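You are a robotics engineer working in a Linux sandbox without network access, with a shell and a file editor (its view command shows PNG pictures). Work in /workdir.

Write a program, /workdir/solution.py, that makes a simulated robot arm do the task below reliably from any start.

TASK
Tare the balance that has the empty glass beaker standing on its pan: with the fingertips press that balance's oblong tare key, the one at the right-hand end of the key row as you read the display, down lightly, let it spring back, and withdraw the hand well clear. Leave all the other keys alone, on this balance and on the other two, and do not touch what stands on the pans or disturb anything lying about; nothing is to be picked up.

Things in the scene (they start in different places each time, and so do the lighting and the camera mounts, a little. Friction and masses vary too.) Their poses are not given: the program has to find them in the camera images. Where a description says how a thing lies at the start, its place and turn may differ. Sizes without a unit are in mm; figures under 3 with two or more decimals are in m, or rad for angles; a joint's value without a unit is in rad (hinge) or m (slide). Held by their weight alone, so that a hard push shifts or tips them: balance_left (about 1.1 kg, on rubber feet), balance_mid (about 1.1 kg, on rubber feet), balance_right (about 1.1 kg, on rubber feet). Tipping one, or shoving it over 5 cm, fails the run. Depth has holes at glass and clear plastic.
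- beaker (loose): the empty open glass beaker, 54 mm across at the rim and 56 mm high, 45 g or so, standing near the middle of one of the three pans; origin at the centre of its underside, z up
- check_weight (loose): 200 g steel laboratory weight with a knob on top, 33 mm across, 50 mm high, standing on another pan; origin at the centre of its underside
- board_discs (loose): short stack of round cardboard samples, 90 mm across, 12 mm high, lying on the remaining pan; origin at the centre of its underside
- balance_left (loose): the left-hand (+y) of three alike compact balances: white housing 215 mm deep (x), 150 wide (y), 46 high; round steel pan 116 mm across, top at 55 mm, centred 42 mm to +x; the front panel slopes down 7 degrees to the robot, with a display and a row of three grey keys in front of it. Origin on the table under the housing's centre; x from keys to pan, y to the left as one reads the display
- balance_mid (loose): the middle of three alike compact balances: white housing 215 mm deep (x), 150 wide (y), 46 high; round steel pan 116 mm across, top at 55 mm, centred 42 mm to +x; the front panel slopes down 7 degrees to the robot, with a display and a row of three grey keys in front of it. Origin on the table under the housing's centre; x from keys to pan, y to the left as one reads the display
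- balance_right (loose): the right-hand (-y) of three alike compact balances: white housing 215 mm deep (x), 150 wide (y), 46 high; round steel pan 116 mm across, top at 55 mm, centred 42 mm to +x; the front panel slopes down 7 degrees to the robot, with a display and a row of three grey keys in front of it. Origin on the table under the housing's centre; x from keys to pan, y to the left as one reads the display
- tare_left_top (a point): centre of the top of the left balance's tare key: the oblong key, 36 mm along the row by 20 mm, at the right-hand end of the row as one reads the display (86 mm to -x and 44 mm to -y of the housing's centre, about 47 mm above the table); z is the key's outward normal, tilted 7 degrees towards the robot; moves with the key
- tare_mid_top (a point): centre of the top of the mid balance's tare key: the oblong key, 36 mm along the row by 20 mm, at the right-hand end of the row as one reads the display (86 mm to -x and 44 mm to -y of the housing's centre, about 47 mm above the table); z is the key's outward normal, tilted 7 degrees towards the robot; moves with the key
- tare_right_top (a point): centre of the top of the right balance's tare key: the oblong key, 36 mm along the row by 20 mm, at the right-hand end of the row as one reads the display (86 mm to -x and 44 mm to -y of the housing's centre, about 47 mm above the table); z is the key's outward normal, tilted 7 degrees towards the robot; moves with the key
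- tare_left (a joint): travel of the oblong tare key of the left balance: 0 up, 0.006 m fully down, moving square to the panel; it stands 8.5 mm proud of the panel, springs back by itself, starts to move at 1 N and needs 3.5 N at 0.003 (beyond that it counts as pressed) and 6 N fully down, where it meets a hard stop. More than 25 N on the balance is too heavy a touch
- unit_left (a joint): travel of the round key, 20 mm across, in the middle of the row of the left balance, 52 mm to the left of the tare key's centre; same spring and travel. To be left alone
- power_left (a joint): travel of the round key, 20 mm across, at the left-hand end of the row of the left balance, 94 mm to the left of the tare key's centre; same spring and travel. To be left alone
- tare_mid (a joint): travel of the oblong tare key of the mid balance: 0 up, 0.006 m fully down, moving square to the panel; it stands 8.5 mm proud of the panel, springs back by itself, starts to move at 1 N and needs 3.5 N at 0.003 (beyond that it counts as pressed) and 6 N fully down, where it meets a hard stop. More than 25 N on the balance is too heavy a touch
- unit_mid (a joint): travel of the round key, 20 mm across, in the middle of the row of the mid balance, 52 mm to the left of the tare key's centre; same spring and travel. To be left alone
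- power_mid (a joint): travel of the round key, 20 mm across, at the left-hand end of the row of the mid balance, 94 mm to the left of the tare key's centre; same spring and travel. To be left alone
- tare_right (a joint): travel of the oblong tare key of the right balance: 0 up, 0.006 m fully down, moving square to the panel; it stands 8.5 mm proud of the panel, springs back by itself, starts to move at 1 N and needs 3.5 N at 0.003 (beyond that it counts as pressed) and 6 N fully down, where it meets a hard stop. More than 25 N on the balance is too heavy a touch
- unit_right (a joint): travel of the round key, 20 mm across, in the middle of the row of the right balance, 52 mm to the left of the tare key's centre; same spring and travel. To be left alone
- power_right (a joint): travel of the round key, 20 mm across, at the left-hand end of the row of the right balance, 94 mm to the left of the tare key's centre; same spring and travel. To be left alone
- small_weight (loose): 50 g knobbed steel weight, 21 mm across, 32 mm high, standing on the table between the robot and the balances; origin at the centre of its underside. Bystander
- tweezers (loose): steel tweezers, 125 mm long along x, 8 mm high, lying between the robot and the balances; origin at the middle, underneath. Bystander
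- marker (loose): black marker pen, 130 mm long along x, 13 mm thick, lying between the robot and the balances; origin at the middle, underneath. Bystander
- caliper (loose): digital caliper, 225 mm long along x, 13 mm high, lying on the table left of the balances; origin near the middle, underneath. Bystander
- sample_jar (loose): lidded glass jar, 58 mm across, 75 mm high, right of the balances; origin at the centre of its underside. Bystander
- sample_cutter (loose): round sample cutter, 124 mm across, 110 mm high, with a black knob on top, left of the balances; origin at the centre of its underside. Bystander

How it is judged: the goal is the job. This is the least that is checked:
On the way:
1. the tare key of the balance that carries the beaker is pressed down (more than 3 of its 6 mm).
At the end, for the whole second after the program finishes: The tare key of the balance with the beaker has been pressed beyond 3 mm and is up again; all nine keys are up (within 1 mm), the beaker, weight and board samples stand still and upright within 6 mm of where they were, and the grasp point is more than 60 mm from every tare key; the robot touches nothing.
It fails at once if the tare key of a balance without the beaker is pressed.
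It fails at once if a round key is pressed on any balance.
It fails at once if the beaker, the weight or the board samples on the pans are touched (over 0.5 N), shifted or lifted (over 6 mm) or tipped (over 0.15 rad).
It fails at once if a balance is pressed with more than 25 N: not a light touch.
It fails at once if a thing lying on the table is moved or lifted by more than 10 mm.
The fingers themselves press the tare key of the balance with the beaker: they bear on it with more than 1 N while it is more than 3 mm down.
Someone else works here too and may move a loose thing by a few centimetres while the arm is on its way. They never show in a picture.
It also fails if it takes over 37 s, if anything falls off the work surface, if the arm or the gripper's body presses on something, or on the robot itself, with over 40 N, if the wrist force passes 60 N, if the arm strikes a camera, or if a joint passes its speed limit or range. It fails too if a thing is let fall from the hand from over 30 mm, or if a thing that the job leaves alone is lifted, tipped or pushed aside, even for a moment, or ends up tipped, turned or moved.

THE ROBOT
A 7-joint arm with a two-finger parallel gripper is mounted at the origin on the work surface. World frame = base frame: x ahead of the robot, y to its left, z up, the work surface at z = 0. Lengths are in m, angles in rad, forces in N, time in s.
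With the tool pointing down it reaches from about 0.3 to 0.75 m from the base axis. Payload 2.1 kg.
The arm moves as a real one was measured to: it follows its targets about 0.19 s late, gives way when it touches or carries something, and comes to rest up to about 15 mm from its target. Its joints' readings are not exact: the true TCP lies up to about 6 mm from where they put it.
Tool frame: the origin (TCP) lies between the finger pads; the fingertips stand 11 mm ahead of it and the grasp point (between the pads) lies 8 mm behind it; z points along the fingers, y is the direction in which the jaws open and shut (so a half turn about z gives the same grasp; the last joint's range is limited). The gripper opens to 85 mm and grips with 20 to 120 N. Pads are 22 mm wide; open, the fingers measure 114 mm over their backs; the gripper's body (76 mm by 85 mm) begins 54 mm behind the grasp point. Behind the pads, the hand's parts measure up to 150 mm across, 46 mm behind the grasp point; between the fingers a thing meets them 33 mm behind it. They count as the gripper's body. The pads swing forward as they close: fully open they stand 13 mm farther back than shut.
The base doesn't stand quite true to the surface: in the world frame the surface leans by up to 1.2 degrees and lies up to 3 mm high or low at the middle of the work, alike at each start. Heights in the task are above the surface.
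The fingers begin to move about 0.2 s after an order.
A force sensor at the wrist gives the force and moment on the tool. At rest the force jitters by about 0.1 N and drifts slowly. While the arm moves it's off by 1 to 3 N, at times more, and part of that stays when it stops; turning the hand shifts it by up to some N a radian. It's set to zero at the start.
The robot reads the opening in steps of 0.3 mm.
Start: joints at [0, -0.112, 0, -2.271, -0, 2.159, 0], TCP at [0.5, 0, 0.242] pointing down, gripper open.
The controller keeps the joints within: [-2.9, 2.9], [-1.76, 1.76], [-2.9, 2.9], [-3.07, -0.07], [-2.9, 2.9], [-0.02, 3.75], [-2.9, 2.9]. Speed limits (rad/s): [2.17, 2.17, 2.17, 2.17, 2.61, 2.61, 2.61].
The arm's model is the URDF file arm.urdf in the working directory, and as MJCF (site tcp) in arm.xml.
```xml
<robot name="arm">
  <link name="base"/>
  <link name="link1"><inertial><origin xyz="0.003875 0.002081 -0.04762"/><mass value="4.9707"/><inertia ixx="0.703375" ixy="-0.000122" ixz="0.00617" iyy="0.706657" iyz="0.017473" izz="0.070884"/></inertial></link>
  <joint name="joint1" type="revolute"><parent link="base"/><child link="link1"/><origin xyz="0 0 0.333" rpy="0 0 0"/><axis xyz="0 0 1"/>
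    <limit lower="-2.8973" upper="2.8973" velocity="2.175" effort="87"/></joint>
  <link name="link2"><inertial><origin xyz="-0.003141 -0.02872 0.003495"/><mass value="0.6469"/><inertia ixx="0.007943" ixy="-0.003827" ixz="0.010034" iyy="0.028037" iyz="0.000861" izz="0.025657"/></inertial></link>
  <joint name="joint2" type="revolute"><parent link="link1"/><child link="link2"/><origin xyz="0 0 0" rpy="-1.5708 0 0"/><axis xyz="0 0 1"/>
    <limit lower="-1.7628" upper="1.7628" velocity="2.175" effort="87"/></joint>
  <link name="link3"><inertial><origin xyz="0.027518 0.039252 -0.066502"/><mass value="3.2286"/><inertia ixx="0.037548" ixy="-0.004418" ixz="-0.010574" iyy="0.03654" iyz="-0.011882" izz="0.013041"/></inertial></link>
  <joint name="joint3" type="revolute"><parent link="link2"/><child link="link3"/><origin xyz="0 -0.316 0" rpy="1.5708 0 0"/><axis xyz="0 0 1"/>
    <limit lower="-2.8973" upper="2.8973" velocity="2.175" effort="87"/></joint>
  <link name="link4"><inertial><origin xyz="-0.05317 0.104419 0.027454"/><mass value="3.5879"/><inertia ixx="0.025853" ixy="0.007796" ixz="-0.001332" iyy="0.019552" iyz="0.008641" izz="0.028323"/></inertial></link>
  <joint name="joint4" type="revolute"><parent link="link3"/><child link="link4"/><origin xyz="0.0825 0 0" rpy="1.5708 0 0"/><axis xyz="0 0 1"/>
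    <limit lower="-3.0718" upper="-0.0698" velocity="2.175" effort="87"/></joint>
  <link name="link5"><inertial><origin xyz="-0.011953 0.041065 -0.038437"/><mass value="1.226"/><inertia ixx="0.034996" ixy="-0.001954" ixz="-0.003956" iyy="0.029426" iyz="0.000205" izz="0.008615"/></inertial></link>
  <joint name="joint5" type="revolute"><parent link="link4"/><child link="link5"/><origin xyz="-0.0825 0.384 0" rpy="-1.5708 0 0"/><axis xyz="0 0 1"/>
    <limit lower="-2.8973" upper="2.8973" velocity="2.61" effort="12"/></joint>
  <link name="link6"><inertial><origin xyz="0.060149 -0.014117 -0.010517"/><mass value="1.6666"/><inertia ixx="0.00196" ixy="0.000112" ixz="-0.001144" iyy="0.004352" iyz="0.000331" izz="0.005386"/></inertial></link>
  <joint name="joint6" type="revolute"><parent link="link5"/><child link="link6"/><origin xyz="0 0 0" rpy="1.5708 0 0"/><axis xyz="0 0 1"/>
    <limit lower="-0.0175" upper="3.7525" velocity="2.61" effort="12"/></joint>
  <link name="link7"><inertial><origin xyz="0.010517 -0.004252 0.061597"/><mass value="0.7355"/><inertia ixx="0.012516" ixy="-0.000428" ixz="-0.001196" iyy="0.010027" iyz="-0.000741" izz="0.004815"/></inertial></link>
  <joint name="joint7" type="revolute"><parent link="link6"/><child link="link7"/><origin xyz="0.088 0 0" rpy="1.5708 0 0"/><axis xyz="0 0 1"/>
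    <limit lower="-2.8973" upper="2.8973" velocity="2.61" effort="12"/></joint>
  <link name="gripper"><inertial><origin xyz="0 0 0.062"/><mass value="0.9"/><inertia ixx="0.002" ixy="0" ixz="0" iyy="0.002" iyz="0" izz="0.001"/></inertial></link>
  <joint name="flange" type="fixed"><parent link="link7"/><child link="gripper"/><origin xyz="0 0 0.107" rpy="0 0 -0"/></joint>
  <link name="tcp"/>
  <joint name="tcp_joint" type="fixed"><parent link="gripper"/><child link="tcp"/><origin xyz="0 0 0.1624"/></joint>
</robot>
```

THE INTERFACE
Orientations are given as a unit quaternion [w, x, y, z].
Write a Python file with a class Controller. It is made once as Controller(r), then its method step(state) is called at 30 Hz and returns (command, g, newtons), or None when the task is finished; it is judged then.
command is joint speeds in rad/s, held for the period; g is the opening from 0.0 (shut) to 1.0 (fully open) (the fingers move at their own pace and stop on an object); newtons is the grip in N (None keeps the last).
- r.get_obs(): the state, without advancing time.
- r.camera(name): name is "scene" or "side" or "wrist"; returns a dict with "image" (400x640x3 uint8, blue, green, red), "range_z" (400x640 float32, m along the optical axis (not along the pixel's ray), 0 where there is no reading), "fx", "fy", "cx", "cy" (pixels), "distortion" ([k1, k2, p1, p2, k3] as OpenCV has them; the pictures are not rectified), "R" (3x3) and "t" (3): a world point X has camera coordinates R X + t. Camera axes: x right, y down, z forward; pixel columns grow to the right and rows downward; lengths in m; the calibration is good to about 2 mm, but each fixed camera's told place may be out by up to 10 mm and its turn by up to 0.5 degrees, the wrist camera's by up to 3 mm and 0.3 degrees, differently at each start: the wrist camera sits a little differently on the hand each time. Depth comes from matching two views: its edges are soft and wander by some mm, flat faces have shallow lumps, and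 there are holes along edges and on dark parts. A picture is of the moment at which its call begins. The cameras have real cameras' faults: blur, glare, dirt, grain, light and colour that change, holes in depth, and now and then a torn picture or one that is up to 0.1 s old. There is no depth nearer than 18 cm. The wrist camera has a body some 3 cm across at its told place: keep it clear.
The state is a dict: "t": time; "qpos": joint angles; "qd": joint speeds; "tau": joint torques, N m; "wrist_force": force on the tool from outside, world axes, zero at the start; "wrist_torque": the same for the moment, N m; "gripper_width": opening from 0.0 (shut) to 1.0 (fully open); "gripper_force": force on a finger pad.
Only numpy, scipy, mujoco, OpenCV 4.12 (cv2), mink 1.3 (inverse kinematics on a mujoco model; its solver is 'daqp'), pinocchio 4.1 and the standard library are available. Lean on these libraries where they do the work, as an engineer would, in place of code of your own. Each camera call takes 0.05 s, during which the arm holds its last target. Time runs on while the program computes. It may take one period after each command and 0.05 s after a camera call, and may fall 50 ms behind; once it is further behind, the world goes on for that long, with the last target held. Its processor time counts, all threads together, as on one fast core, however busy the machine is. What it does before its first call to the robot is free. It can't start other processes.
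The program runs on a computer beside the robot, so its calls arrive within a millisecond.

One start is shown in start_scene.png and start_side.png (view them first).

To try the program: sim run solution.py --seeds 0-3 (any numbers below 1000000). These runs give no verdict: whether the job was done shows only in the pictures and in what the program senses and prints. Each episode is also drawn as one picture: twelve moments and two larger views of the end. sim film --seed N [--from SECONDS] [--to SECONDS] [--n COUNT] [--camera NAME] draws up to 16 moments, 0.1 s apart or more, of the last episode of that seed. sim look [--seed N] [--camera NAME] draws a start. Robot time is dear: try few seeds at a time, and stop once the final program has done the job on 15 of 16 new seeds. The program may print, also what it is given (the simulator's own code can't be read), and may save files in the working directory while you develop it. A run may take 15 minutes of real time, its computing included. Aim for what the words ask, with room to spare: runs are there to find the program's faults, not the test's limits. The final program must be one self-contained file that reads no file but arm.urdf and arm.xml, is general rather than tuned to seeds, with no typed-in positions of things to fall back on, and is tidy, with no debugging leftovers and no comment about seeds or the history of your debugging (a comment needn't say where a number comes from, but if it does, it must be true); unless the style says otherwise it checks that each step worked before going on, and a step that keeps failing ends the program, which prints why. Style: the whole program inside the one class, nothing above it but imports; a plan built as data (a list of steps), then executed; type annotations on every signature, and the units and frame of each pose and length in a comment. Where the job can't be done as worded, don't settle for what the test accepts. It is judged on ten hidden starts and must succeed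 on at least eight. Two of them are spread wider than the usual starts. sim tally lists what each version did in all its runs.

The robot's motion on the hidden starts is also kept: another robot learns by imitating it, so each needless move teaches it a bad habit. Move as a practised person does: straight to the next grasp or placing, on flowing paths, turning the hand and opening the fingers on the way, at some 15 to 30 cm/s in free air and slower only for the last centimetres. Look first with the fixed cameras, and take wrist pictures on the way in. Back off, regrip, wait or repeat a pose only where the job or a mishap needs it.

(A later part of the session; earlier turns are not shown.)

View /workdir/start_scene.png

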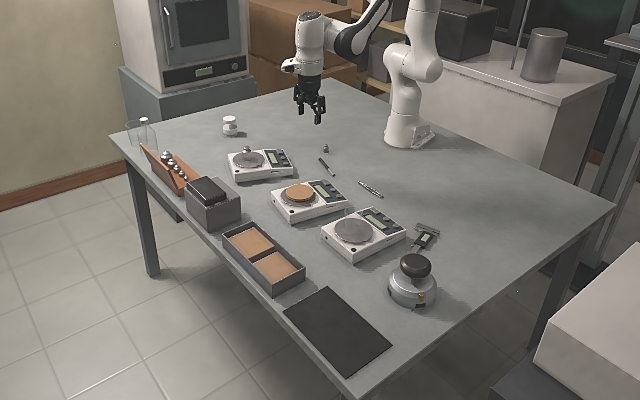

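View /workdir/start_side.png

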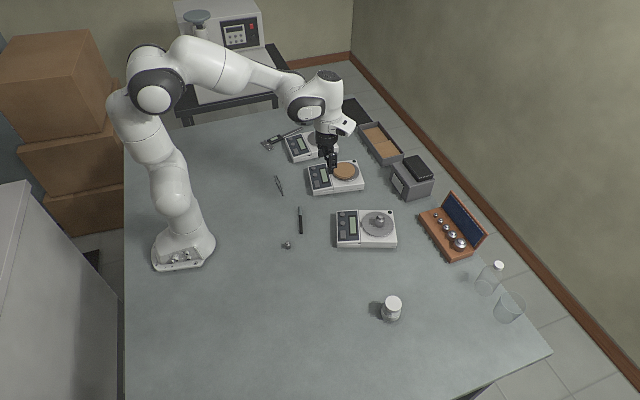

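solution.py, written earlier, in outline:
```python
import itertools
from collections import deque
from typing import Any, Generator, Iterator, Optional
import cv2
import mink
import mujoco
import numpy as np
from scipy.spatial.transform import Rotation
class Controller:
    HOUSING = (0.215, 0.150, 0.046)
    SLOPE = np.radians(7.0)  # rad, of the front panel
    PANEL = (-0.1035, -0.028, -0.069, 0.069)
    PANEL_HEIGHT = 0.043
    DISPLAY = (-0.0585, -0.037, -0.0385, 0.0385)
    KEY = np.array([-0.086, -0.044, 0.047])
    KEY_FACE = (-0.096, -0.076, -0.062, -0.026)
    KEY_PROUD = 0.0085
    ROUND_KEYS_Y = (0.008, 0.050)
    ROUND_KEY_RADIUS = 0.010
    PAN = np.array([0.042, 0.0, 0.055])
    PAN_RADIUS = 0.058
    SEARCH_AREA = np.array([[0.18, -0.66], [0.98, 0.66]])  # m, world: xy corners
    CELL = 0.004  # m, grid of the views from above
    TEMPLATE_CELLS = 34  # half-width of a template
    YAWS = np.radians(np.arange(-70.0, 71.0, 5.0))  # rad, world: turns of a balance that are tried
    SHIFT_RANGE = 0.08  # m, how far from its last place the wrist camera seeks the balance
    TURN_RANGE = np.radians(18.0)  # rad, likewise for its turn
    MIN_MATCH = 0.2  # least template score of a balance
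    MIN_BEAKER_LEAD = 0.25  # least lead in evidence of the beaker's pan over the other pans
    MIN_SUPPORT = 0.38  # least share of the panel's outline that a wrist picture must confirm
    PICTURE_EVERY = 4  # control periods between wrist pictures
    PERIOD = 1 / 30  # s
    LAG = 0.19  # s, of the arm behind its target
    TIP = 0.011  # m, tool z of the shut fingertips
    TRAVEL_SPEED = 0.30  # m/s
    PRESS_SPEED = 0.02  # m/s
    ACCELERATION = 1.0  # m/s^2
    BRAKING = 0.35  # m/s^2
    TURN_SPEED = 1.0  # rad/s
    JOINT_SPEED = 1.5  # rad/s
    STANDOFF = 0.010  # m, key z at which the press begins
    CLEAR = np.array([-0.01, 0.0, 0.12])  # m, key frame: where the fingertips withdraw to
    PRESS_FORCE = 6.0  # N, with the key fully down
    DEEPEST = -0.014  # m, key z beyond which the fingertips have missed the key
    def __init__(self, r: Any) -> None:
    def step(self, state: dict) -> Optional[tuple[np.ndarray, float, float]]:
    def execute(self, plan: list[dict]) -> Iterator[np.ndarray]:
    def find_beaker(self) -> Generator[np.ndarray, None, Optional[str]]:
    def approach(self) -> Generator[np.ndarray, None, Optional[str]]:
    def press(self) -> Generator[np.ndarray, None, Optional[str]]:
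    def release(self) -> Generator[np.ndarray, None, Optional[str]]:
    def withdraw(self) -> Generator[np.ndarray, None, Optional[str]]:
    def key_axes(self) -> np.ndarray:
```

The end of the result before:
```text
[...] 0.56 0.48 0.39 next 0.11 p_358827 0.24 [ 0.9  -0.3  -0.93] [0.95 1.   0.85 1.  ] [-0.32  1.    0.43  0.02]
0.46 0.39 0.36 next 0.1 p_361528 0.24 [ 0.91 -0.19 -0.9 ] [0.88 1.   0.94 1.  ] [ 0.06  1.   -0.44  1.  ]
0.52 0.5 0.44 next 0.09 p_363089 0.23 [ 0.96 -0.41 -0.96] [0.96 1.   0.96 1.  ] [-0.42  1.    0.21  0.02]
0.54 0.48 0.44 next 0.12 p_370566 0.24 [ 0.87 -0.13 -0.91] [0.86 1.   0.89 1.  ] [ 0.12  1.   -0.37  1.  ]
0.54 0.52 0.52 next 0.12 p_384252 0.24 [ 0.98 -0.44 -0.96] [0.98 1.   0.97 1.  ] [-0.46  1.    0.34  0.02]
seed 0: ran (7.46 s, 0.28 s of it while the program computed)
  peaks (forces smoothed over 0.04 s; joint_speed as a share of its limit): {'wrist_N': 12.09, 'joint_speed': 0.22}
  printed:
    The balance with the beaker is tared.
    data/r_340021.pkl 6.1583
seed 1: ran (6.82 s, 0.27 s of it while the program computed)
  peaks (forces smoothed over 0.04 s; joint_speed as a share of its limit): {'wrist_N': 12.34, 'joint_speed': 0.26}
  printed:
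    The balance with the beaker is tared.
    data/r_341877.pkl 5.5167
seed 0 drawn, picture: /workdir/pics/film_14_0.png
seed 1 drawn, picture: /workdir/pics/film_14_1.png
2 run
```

```bash
cd /workdir; cat > an.py <<'E'
import pickle,sys,numpy as np,cv2
from solution import Controller
c=Controller(None); np.set_printoptions(precision=1,suppress=True,linewidth=200,floatmode='fixed')
pics,log,meas=pickle.load(open(f'data/r_{sys.argv[1]}.pkl','rb'))
c.balance=log[-1]['bal']; A=c.key_axes()
for t,p,s,tip in meas: print('%.2f'%t,1e3*c.in_key_frame(c.to_world(p,c.KEY)),'%.3f %.2f'%(p[3],s),1e3*c.in_key_frame(tip))
if len(sys.argv)>2:
  for i,l in enumerate(log):
    if l['ph'] in('press','release') and i%int(sys.argv[2])==0 or i%4==0: print('%.2f'%l['st']['t'],l['ph'][:4],1e3*c.in_key_frame(l['aim']),1e3*c.in_key_frame(l['tip']),1e3*l['trim']@A,l['st']['wrist_force']@A,'%.2f'%l['st']['gripper_width'])
W=[p for p in pics if p[1]=='wrist']; ims=[]
for i in np.linspace(0,len(meas)-1,9).round().astype(int):
    w=W[i][2]['image'].copy()
    for u in c.project(W[i][2],c.to_world(meas[i][1],c.edge_points)): cv2.circle(w,tuple(np.int32(u.round())),1,(0,0,255))
    ims.append(w)
cv2.imwrite('a.png',np.vstack([np.hstack(ims[i:i+3]) for i in (0,3,6)]))
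E
python an.py 341877 2; python an.py 340021 1
```

View /workdir/a.png

View /workdir/pics/film_14_0.png

```text
0.40 [ 4.5 -2.8  2.1] -0.127 0.94 [ 37.1 160.0 176.3]
0.58 [ 4.5 -2.7  2.3] -0.127 0.94 [ 37.1 160.0 176.3]
0.77 [ 4.1 -2.7  2.2] -0.129 0.94 [ 40.1 154.5 173.7]
0.95 [ 3.4 -1.9  2.0] -0.125 0.61 [ 39.4 130.5 163.3]
1.13 [ 2.3 -0.9  1.4] -0.125 0.54 [ 31.7  93.2 149.1]
1.32 [ 1.4 -0.9  1.1] -0.121 0.56 [ 21.8  56.7 133.1]
1.50 [ 0.6 -1.0  0.6] -0.123 0.64 [ 12.4  28.7 117.3]
1.68 [ 0.0 -0.7  0.2] -0.124 0.65 [ 6.0 10.4 96.9]
1.87 [ 0.0 -0.6  0.1] -0.120 0.67 [ 2.6  3.3 71.6]
2.05 [0.0 0.0 0.0] -0.121 0.75 [ 0.5  1.1 45.8]
2.23 [-0.0  0.2 -0.2] -0.123 0.62 [-1.6 -0.3 25.1]
0.00 find [ 37.1 160.0 176.3] [ 37.1 160.0 176.3] [0.0 0.0 0.0] [0.0 0.0 0.0] 1.00
0.55 appr [ 35.0 149.5 173.3] [ 37.1 160.0 176.3] [-0.1 -0.3 -0.1] [-0.0  0.1  0.1] 1.00
0.73 appr [ 29.5 122.3 165.3] [ 39.4 156.5 174.8] [-0.2 -0.4 -0.1] [-0.5  1.2 -1.2] 0.88
0.92 appr [ 22.3  86.2 150.1] [ 40.3 135.9 165.4] [-0.2 -0.4 -0.1] [-1.2  0.5 -0.5] 0.57
1.10 appr [ 15.3  52.3 131.8] [ 33.4  99.9 151.7] [-0.2 -0.4 -0.1] [-2.3 -0.6  0.1] 0.24
1.28 appr [  9.5  25.6 111.4] [ 23.7  62.5 135.8] [-0.2 -0.4 -0.1] [-0.3 -0.1  0.4] 0.00
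1.47 appr [ 4.9  8.8 88.5] [ 13.9  32.9 120.3] [-0.2 -0.4 -0.1] [-0.8  0.3 -0.9] 0.00
1.65 appr [ 2.4  1.7 62.3] [  7.0  12.8 100.9] [-0.2 -0.4 -0.5] [-2.1  0.8  0.0] 0.00
1.83 appr [ 0.9 -0.3 39.4] [ 3.2  3.9 76.3] [-0.4 -0.6 -2.2] [-0.6  0.2  2.1] 0.00
2.02 appr [ 0.1 -0.7 22.8] [ 0.9  1.5 50.2] [-0.4 -1.0 -3.7] [-1.2 -0.1 -0.5] 0.00
2.20 appr [ 0.1 -0.5 13.1] [-1.2 -0.2 28.3] [-0.2 -1.2 -4.5] [-0.1  0.8 -1.4] 0.00
2.38 pres [ 0.0 -0.0 10.1] [-3.3 -0.1 13.8] [ 0.1 -1.3 -4.6] [-0.5  0.2  0.3] 0.00
2.45 pres [ 0.0 -0.0  8.8] [-3.9  0.1 10.7] [ 0.1 -1.3 -4.6] [-0.7 -0.7  0.2] 0.00
2.52 pres [ 0.0 -0.0  7.4] [-4.1  0.4  8.7] [ 0.1 -1.3 -4.6] [-0.9  0.1  0.7] 0.00
2.58 pres [ 0.0 -0.0  6.1] [-4.1  0.6  7.5] [ 0.1 -1.3 -4.6] [-0.6  0.3  0.1] 0.00
2.65 pres [ 0.0 -0.0  4.8] [-3.9  0.6  6.7] [ 0.1 -1.3 -4.6] [-0.5  0.1  0.6] 0.00
2.72 pres [ 0.0 -0.0  3.4] [-3.7  0.6  5.9] [ 0.1 -1.3 -4.6] [-0.5 -0.4  0.6] 0.00
2.78 pres [ 0.0 -0.0  2.1] [-3.6  0.6  5.0] [ 0.1 -1.3 -4.6] [-0.6  0.0  1.0] 0.00
2.85 pres [ 0.0 -0.0  0.8] [-3.5  0.5  4.0] [ 0.1 -1.3 -4.6] [-0.4 -0.1  0.4] 0.00
2.92 pres [ 0.0 -0.0 -0.6] [-3.5  0.5  2.9] [ 0.1 -1.3 -4.6] [-1.0 -0.4  0.4] 0.00
2.98 pres [ 0.0 -0.0 -1.9] [-3.6  0.5  1.6] [ 0.1 -1.3 -4.6] [-1.0 -0.2  0.3] 0.00
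3.05 pres [ 0.0 -0.0 -3.2] [-3.6  0.5  0.3] [ 0.1 -1.3 -4.6] [-0.7 -0.6  0.1] 0.00
3.12 pres [ 0.0 -0.0 -4.6] [-3.7  0.5 -1.1] [ 0.1 -1.3 -4.6] [-0.3 -0.3  0.5] 0.00
3.18 pres [ 0.0 -0.0 -5.9] [-3.7  0.5 -2.4] [ 0.1 -1.3 -4.6] [-0.6 -0.2  0.3] 0.00
3.25 pres [ 0.0 -0.0 -7.2] [-3.7  0.5 -3.8] [ 0.1 -1.3 -4.6] [-0.4  0.3 -0.1] 0.00
3.32 pres [ 0.0 -0.0 -8.6] [-3.6  0.5 -5.0] [ 0.1 -1.3 -4.6] [-1.3 -0.1  1.6] 0.00
3.38 pres [ 0.0 -0.0 -9.9] [-3.6  0.5 -5.9] [ 0.1 -1.3 -4.6] [-1.4 -0.3  2.4] 0.00
3.45 pres [  0.0  -0.0 -11.2] [-3.6  0.6 -6.5] [ 0.1 -1.3 -4.6] [-1.7  0.2  3.5] 0.00
3.52 pres [  0.0  -0.0 -12.6] [-3.6  0.6 -7.0] [ 0.1 -1.3 -4.6] [-2.2  0.1  3.7] 0.00
3.58 pres [  0.0  -0.0 -13.9] [-3.6  0.6 -7.5] [ 0.1 -1.3 -4.6] [-2.0  0.1  3.6] 0.00
3.65 pres [  0.0  -0.0 -15.2] [-3.6  0.6 -8.1] [ 0.1 -1.3 -4.6] [-1.9  0.2  3.9] 0.00
3.72 pres [  0.0  -0.0 -16.6] [-3.6  0.6 -8.8] [ 0.1 -1.3 -4.6] [-2.0  0.2  4.8] 0.00
3.78 pres [  0.0  -0.0 -17.9] [-3.5  0.6 -9.4] [ 0.1 -1.3 -4.6] [-2.1  0.6  5.4] 0.00
3.85 pres [  0.0  -0.0 -19.2] [ -3.5   0.6 -10.1] [ 0.1 -1.3 -4.6] [-2.4  0.6  5.6] 0.00
3.92 rele [  0.0  -0.0 -17.2] [ -3.5   0.6 -10.5] [ 0.1 -1.3 -4.6] [-5.1  0.8 11.3] 0.00
3.98 rele [  0.0  -0.0 -13.9] [ -3.5   0.6 -10.6] [ 0.1 -1.3 -4.6] [-5.0  0.9 11.8] 0.00
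4.05 rele [  0.0  -0.0 -10.6] [ -3.5   0.6 -10.6] [ 0.1 -1.3 -4.6] [-5.2  1.1 11.9] 0.00
4.12 rele [ 0.0 -0.0 -7.2] [ -3.4   0.6 -10.5] [ 0.1 -1.3 -4.6] [-5.3  1.2 10.7] 0.00
4.18 rele [ 0.0 -0.0 -3.9] [ -3.3   0.6 -10.4] [ 0.1 -1.3 -4.6] [-5.7  1.1  9.0] 0.00
4.25 rele [ 0.0 -0.0 -0.6] [ -3.3   0.6 -10.3] [ 0.1 -1.3 -4.6] [-5.9  0.9  7.1] 0.00
4.32 rele [ 0.0 -0.0  2.8] [ -3.2   0.5 -10.2] [ 0.1 -1.3 -4.6] [-6.2  0.9  6.0] 0.00
4.38 rele [ 0.0 -0.0  6.1] [-3.1  0.6 -9.9] [ 0.1 -1.3 -4.6] [-6.8  0.4  5.9] 0.00
4.45 rele [ 0.0 -0.0  9.4] [-3.1  0.6 -9.0] [ 0.1 -1.3 -4.6] [-6.1  0.3  5.1] -0.00
4.52 rele [ 0.0 -0.0 12.8] [-2.3  0.4 -7.2] [ 0.1 -1.3 -4.6] [-3.8  0.5  3.6] -0.00
4.58 rele [ 0.0 -0.0 16.1] [-0.7  0.1 -4.8] [ 0.1 -1.3 -4.6] [-1.5 -0.4  2.1] -0.00
4.65 rele [ 0.0 -0.0 19.4] [ 1.5 -0.4 -1.9] [ 0.1 -1.3 -4.6] [ 0.4 -0.7  0.5] 0.00
4.72 rele [ 0.0 -0.0 22.8] [ 3.3 -0.9  1.0] [ 0.1 -1.3 -4.6] [-0.0 -0.5  0.2] 0.00
4.78 with [-0.4 -0.0 29.4] [ 4.2 -1.4  4.0] [ 0.1 -1.3 -4.6] [-0.6 -0.6  0.2] 0.00
4.92 with [-3.0 -0.0 55.1] [ 5.0 -1.9 10.6] [ 0.1 -1.3 -4.6] [-1.2 -0.1 -0.4] 0.00
5.05 with [-5.8 -0.0 81.1] [ 4.7 -2.3 23.3] [ 0.1 -1.3 -4.6] [-2.0 -0.6 -0.9] 0.00
5.18 with [ -7.9  -0.0 100.6] [ 4.8 -3.2 46.9] [ 0.1 -1.3 -4.6] [-0.1 -0.3  1.0] 0.00
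5.32 with [ -9.3  -0.0 113.6] [ 5.2 -3.8 74.4] [ 0.1 -1.3 -4.6] [-1.6 -0.7  1.4] 0.00
5.45 with [ -9.9  -0.0 118.7] [ 4.7 -3.8 96.7] [ 0.1 -1.3 -4.6] [ 0.0 -0.1  0.6] 0.00
0.41 [ 7.2 -0.6  4.1] -0.470 0.42 [-82.0 309.7 193.7]
0.59 [ 6.9 -0.5  4.4] -0.472 0.43 [-82.0 309.7 193.7]
0.78 [ 7.2 -1.9  4.1] -0.467 0.40 [-79.2 304.3 193.3]
0.96 [ 6.6 -4.3  4.0] -0.469 0.32 [-67.5 282.3 187.0]
1.14 [ 5.7 -1.1  3.1] -0.468 0.09 [-54.4 243.5 177.1]
1.32 [5.1 1.6 2.7] -0.462 0.50 [-44.5 203.3 168.4]
1.51 [ 4.2 -5.3  2.2] -0.464 0.39 [-36.7 165.8 161.7]
1.69 [3.3 0.8 1.5] -0.462 0.50 [-29.1 129.4 154.8]
1.88 [2.6 1.1 0.8] -0.459 0.49 [-22.4  91.3 142.1]
2.06 [1.8 0.6 0.1] -0.460 0.40 [-17.4  57.0 126.0]
2.24 [ 1.1 -0.1 -0.1] -0.454 0.54 [-11.5  31.0 109.1]
2.42 [ 0.4 -0.5 -0.2] -0.456 0.60 [-6.5 14.0 89.2]
2.61 [-0.1 -0.1 -0.1] -0.459 0.62 [-3.9  4.6 64.4]
2.79 [ 0.1 -0.1 -0.0] -0.460 0.65 [-2.6  1.3 39.5]
2.98 [-0.1  0.3  0.0] -0.460 0.62 [-1.7  0.5 20.5]
0.00 find [-82.0 309.7 193.7] [-82.0 309.7 193.7] [0.0 0.0 0.0] [0.0 0.0 0.0] 1.00
0.56 appr [-79.0 299.2 191.9] [-82.0 309.7 193.7] [ 0.1 -0.3 -0.0] [-0.1 -0.1  0.0] 1.00
0.74 appr [-71.1 271.8 187.2] [-80.2 306.1 193.5] [ 0.1 -0.4 -0.1] [-1.4 -0.2  0.1] 0.88
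0.93 appr [-60.3 234.2 179.1] [-69.8 287.5 188.6] [ 0.1 -0.4 -0.1] [ 0.2  0.2 -1.3] 0.57
1.11 appr [-49.6 196.7 170.2] [-56.3 250.6 178.8] [ 0.1 -0.4 -0.1] [ 1.1  0.7 -0.4] 0.24
1.29 appr [-38.9 159.5 160.2] [-46.0 210.1 169.9] [ 0.1 -0.4 -0.1] [ 0.6 -1.5 -0.3] 0.00
1.48 appr [-28.4 122.6 149.0] [-37.8 172.2 162.7] [ 0.1 -0.4 -0.1] [2.2 0.2 0.2] 0.00
1.66 appr [-18.1  86.3 135.6] [-30.5 135.9 156.3] [ 0.1 -0.4 -0.1] [2.9 0.0 0.7] 0.00
1.84 appr [ -9.7  53.1 119.5] [-23.2  98.0 144.8] [ 0.1 -0.4 -0.1] [ 2.9 -0.0 -0.5] 0.00
2.02 appr [ -3.5  27.1 101.7] [-18.3  62.5 128.9] [ 0.1 -0.4 -0.1] [ 3.0  0.1 -1.1] 0.00
2.21 appr [ 0.5 10.1 80.8] [-12.5  35.0 112.2] [ 0.6 -0.4 -0.4] [ 1.1 -1.5 -0.0] 0.00
2.39 appr [ 1.4  3.2 55.7] [-7.2 16.4 93.1] [ 1.9 -0.8 -1.4] [ 2.3 -1.3 -0.7] 0.00
2.58 appr [ 1.2  0.4 34.4] [-4.1  5.9 69.1] [ 3.5 -1.4 -3.1] [ 2.0 -0.7  0.1] 0.00
2.76 appr [ 0.3 -0.2 19.4] [-2.7  1.7 43.7] [ 4.6 -1.7 -4.4] [ 2.6  1.7 -1.9] 0.00
2.94 appr [ 0.1 -0.2 11.9] [-1.8  0.6 23.3] [ 5.3 -1.9 -4.9] [ 2.8  1.1 -1.0] 0.00
2.98 pres [ 0.1 -0.2 11.3] [-1.7  0.5 20.5] [ 5.3 -1.9 -4.9] [ 2.8  0.1 -0.6] 0.00
3.06 pres [ 0.1 -0.2 10.6] [-1.2  0.3 14.7] [ 5.3 -1.9 -4.9] [2.8 0.4 0.1] 0.00
3.09 pres [ 0.1 -0.2  9.9] [-1.0  0.2 12.9] [ 5.3 -1.9 -4.9] [ 2.2  1.3 -0.5] 0.00
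3.12 pres [ 0.1 -0.2  9.3] [-0.8  0.1 11.4] [ 5.3 -1.9 -4.9] [ 2.4  0.3 -1.0] 0.00
3.16 pres [ 0.1 -0.2  8.6] [-0.6 -0.0 10.2] [ 5.3 -1.9 -4.9] [ 2.2 -0.1 -1.1] 0.00
3.19 pres [ 0.1 -0.2  7.9] [-0.4 -0.2  9.2] [ 5.3 -1.9 -4.9] [ 2.6 -0.3 -0.4] 0.00
3.23 pres [ 0.1 -0.2  7.3] [-0.1 -0.2  8.5] [ 5.3 -1.9 -4.9] [ 2.7 -0.4 -0.4] 0.00
3.26 pres [ 0.1 -0.2  6.6] [ 0.1 -0.3  7.9] [ 5.3 -1.9 -4.9] [ 2.8  0.3 -0.3] 0.00
3.29 pres [ 0.1 -0.2  5.9] [ 0.3 -0.3  7.5] [ 5.3 -1.9 -4.9] [ 2.6  0.1 -0.4] 0.00
3.33 pres [ 0.1 -0.2  5.3] [ 0.5 -0.3  7.1] [ 5.3 -1.9 -4.9] [ 2.9 -0.1 -0.4] 0.00
3.36 pres [ 0.1 -0.2  4.6] [ 0.7 -0.3  6.7] [ 5.3 -1.9 -4.9] [ 2.5 -0.2 -0.5] 0.00
3.39 pres [ 0.1 -0.2  3.9] [ 0.8 -0.2  6.3] [ 5.3 -1.9 -4.9] [ 2.3 -0.1 -0.1] 0.00
3.42 pres [ 0.1 -0.2  3.3] [ 0.9 -0.2  5.9] [ 5.3 -1.9 -4.9] [ 2.3 -0.0 -0.0] 0.00
3.46 pres [ 0.1 -0.2  2.6] [ 0.9 -0.2  5.5] [ 5.3 -1.9 -4.9] [ 2.3  0.2 -0.1] 0.00
3.49 pres [ 0.1 -0.2  1.9] [ 1.0 -0.2  5.0] [ 5.3 -1.9 -4.9] [ 2.2  0.4 -0.4] 0.00
3.52 pres [ 0.1 -0.2  1.3] [ 1.0 -0.2  4.5] [ 5.3 -1.9 -4.9] [ 2.5  0.3 -0.5] 0.00
3.56 pres [ 0.1 -0.2  0.6] [ 0.9 -0.2  4.0] [ 5.3 -1.9 -4.9] [ 2.7 -0.2 -0.5] 0.00
3.59 pres [ 0.1 -0.2 -0.1] [ 0.9 -0.2  3.4] [ 5.3 -1.9 -4.9] [ 2.1  0.3 -0.2] 0.00
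3.62 pres [ 0.1 -0.2 -0.7] [ 0.9 -0.1  2.8] [ 5.3 -1.9 -4.9] [ 2.2 -0.2 -0.9] 0.00
3.66 pres [ 0.1 -0.2 -1.4] [ 0.9 -0.1  2.1] [ 5.3 -1.9 -4.9] [ 2.2 -0.2 -0.7] 0.00
3.69 pres [ 0.1 -0.2 -2.1] [ 0.8 -0.1  1.5] [ 5.3 -1.9 -4.9] [ 2.5 -0.1 -0.2] 0.00
3.73 pres [ 0.1 -0.2 -2.7] [ 0.8 -0.1  0.8] [ 5.3 -1.9 -4.9] [ 2.0 -0.1 -0.2] 0.00
3.76 pres [ 0.1 -0.2 -3.4] [ 0.8 -0.1  0.1] [ 5.3 -1.9 -4.9] [ 2.6  0.2 -0.1] 0.00
3.79 pres [ 0.1 -0.2 -4.1] [ 0.8 -0.1 -0.6] [ 5.3 -1.9 -4.9] [ 2.6 -0.1 -0.2] 0.00
3.83 pres [ 0.1 -0.2 -4.7] [ 0.8 -0.1 -1.3] [ 5.3 -1.9 -4.9] [ 3.0  0.2 -0.3] 0.00
3.86 pres [ 0.1 -0.2 -5.4] [ 0.7 -0.1 -1.9] [ 5.3 -1.9 -4.9] [ 2.5  0.2 -0.3] 0.00
3.89 pres [ 0.1 -0.2 -6.1] [ 0.7 -0.1 -2.6] [ 5.3 -1.9 -4.9] [2.4 0.3 0.1] 0.00
3.92 pres [ 0.1 -0.2 -6.7] [ 0.8 -0.1 -3.2] [ 5.3 -1.9 -4.9] [1.7 0.3 0.8] 0.00
3.96 pres [ 0.1 -0.2 -7.4] [ 0.8 -0.1 -3.7] [ 5.3 -1.9 -4.9] [1.6 0.3 1.3] 0.00
3.99 pres [ 0.1 -0.2 -8.1] [ 0.8 -0.1 -4.1] [ 5.3 -1.9 -4.9] [1.5 0.6 2.0] 0.00
4.03 pres [ 0.1 -0.2 -8.7] [ 0.8 -0.0 -4.4] [ 5.3 -1.9 -4.9] [1.3 0.5 2.1] 0.00
4.06 pres [ 0.1 -0.2 -9.4] [ 0.8 -0.0 -4.7] [ 5.3 -1.9 -4.9] [1.6 0.3 2.6] 0.00
4.09 pres [  0.1  -0.2 -10.1] [ 0.8 -0.0 -4.9] [ 5.3 -1.9 -4.9] [1.4 0.3 2.5] 0.00
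4.12 pres [  0.1  -0.2 -10.7] [ 0.8 -0.0 -5.1] [ 5.3 -1.9 -4.9] [1.5 0.0 2.5] 0.00
4.16 pres [  0.1  -0.2 -11.4] [ 0.8 -0.0 -5.3] [ 5.3 -1.9 -4.9] [ 1.6 -0.1  2.7] 0.00
4.19 pres [  0.1  -0.2 -12.1] [ 0.8 -0.0 -5.5] [ 5.3 -1.9 -4.9] [1.5 0.2 3.0] 0.00
4.22 pres [  0.1  -0.2 -12.7] [ 0.8 -0.0 -5.8] [ 5.3 -1.9 -4.9] [1.5 0.1 3.4] 0.00
4.26 pres [  0.1  -0.2 -13.4] [ 0.8 -0.0 -6.1] [ 5.3 -1.9 -4.9] [1.6 0.2 3.7] 0.00
4.29 pres [  0.1  -0.2 -14.1] [ 0.8  0.0 -6.4] [ 5.3 -1.9 -4.9] [1.0 0.4 3.7] 0.00
4.33 pres [  0.1  -0.2 -14.7] [ 0.8  0.0 -6.7] [ 5.3 -1.9 -4.9] [0.9 0.3 3.8] 0.00
4.36 pres [  0.1  -0.2 -15.4] [ 0.8  0.0 -7.0] [ 5.3 -1.9 -4.9] [0.9 0.3 3.8] 0.00
4.39 pres [  0.1  -0.2 -16.1] [ 0.8  0.0 -7.3] [ 5.3 -1.9 -4.9] [0.5 0.4 4.2] 0.00
4.42 pres [  0.1  -0.2 -16.7] [ 0.8  0.0 -7.7] [ 5.3 -1.9 -4.9] [0.5 0.2 4.4] 0.00
4.46 pres [  0.1  -0.2 -17.4] [ 0.8  0.0 -8.0] [ 5.3 -1.9 -4.9] [0.9 0.6 4.6] 0.00
4.49 pres [  0.1  -0.2 -18.1] [ 0.8  0.1 -8.3] [ 5.3 -1.9 -4.9] [0.6 0.6 5.1] 0.00
4.53 pres [  0.1  -0.2 -18.7] [ 0.8  0.1 -8.7] [ 5.3 -1.9 -4.9] [0.6 0.7 5.3] 0.00
4.56 rele [  0.1  -0.2 -18.3] [ 0.8  0.1 -9.0] [ 5.3 -1.9 -4.9] [-0.5  0.8  8.8] 0.00
4.59 rele [  0.1  -0.2 -16.7] [ 0.9  0.0 -9.0] [ 5.3 -1.9 -4.9] [-1.4  0.7  9.8] 0.00
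4.62 rele [  0.1  -0.2 -15.1] [ 0.9  0.0 -9.0] [ 5.3 -1.9 -4.9] [-1.5  0.7 10.4] 0.00
4.66 rele [  0.1  -0.2 -13.4] [ 0.9  0.1 -9.0] [ 5.3 -1.9 -4.9] [-1.7  0.6 10.7] 0.00
4.69 rele [  0.1  -0.2 -11.7] [ 0.9  0.0 -9.0] [ 5.3 -1.9 -4.9] [-2.0  0.7 11.0] 0.00
4.72 rele [  0.1  -0.2 -10.1] [ 0.9  0.0 -9.0] [ 5.3 -1.9 -4.9] [-2.2  1.1 11.0] 0.00
4.76 rele [ 0.1 -0.2 -8.4] [ 0.9  0.0 -9.0] [ 5.3 -1.9 -4.9] [-2.4  1.0 10.6] 0.00
4.79 rele [ 0.1 -0.2 -6.7] [ 1.0  0.0 -8.9] [ 5.3 -1.9 -4.9] [-2.6  0.8  9.6] 0.00
4.83 rele [ 0.1 -0.2 -5.1] [ 1.0  0.0 -8.9] [ 5.3 -1.9 -4.9] [-2.7  0.9  8.8] 0.00
4.86 rele [ 0.1 -0.2 -3.4] [ 1.0  0.0 -8.8] [ 5.3 -1.9 -4.9] [-2.7  0.7  8.0] 0.00
4.89 rele [ 0.1 -0.2 -1.7] [ 1.1  0.0 -8.8] [ 5.3 -1.9 -4.9] [-2.8  0.7  7.2] 0.00
4.92 rele [ 0.1 -0.2 -0.1] [ 1.1  0.0 -8.7] [ 5.3 -1.9 -4.9] [-2.9  0.6  6.5] 0.00
4.96 rele [ 0.1 -0.2  1.6] [ 1.1  0.0 -8.7] [ 5.3 -1.9 -4.9] [-2.9  0.6  5.6] 0.00
4.99 rele [ 0.1 -0.2  3.3] [ 1.2  0.0 -8.6] [ 5.3 -1.9 -4.9] [-3.0  0.5  5.5] 0.00
5.03 rele [ 0.1 -0.2  4.9] [ 1.3  0.0 -8.5] [ 5.3 -1.9 -4.9] [-3.5  0.5  5.0] 0.00
5.06 rele [ 0.1 -0.2  6.6] [ 1.5  0.0 -8.2] [ 5.3 -1.9 -4.9] [-3.6  0.1  4.2] -0.00
5.09 rele [ 0.1 -0.2  8.3] [ 1.7 -0.0 -7.8] [ 5.3 -1.9 -4.9] [-3.2  0.2  4.1] -0.00
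5.12 rele [ 0.1 -0.2  9.9] [ 2.2 -0.0 -7.2] [ 5.3 -1.9 -4.9] [-3.1 -0.2  3.7] -0.00
5.16 rele [ 0.1 -0.2 11.6] [ 2.7 -0.1 -6.3] [ 5.3 -1.9 -4.9] [-2.2 -0.6  2.4] -0.00
5.19 rele [ 0.1 -0.2 13.3] [ 3.4 -0.2 -5.4] [ 5.3 -1.9 -4.9] [-0.7 -0.8  2.4] -0.00
5.22 rele [ 0.1 -0.2 14.9] [ 4.1 -0.3 -4.3] [ 5.3 -1.9 -4.9] [ 1.2 -0.1  1.7] -0.00
5.26 rele [ 0.1 -0.2 16.6] [ 4.9 -0.4 -3.1] [ 5.3 -1.9 -4.9] [ 1.8 -0.2  0.9] -0.00
5.29 rele [ 0.1 -0.2 18.3] [ 5.8 -0.5 -1.8] [ 5.3 -1.9 -4.9] [ 2.9 -0.1 -0.8] 0.00
5.33 rele [ 0.1 -0.2 19.9] [ 6.7 -0.6 -0.5] [ 5.3 -1.9 -4.9] [ 2.2  0.2 -1.2] 0.00
5.36 rele [ 0.1 -0.2 21.6] [ 7.6 -0.8  0.8] [ 5.3 -1.9 -4.9] [ 2.4  0.4 -0.1] 0.00
5.39 with [-0.0 -0.2 24.4] [ 8.5 -1.0  2.1] [ 5.3 -1.9 -4.9] [ 1.9  0.6 -0.8] 0.00
5.53 with [-2.1 -0.2 46.4] [10.4 -1.8  7.8] [ 5.3 -1.9 -4.9] [ 2.6 -0.2  0.0] 0.00
5.66 with [-5.1 -0.1 74.2] [11.0 -2.2 18.2] [ 5.3 -1.9 -4.9] [ 2.5  0.7 -1.0] 0.00
5.79 with [-7.4 -0.1 95.6] [12.1 -3.0 39.9] [ 5.3 -1.9 -4.9] [ 3.6 -1.1 -0.1] 0.00
5.92 with [ -9.0  -0.0 110.5] [13.5 -3.4 68.1] [ 5.3 -1.9 -4.9] [4.0 0.5 2.3] 0.00
6.06 with [ -9.8  -0.0 118.0] [12.8 -3.3 92.4] [ 5.3 -1.9 -4.9] [3.1 0.6 0.6] 0.00
```

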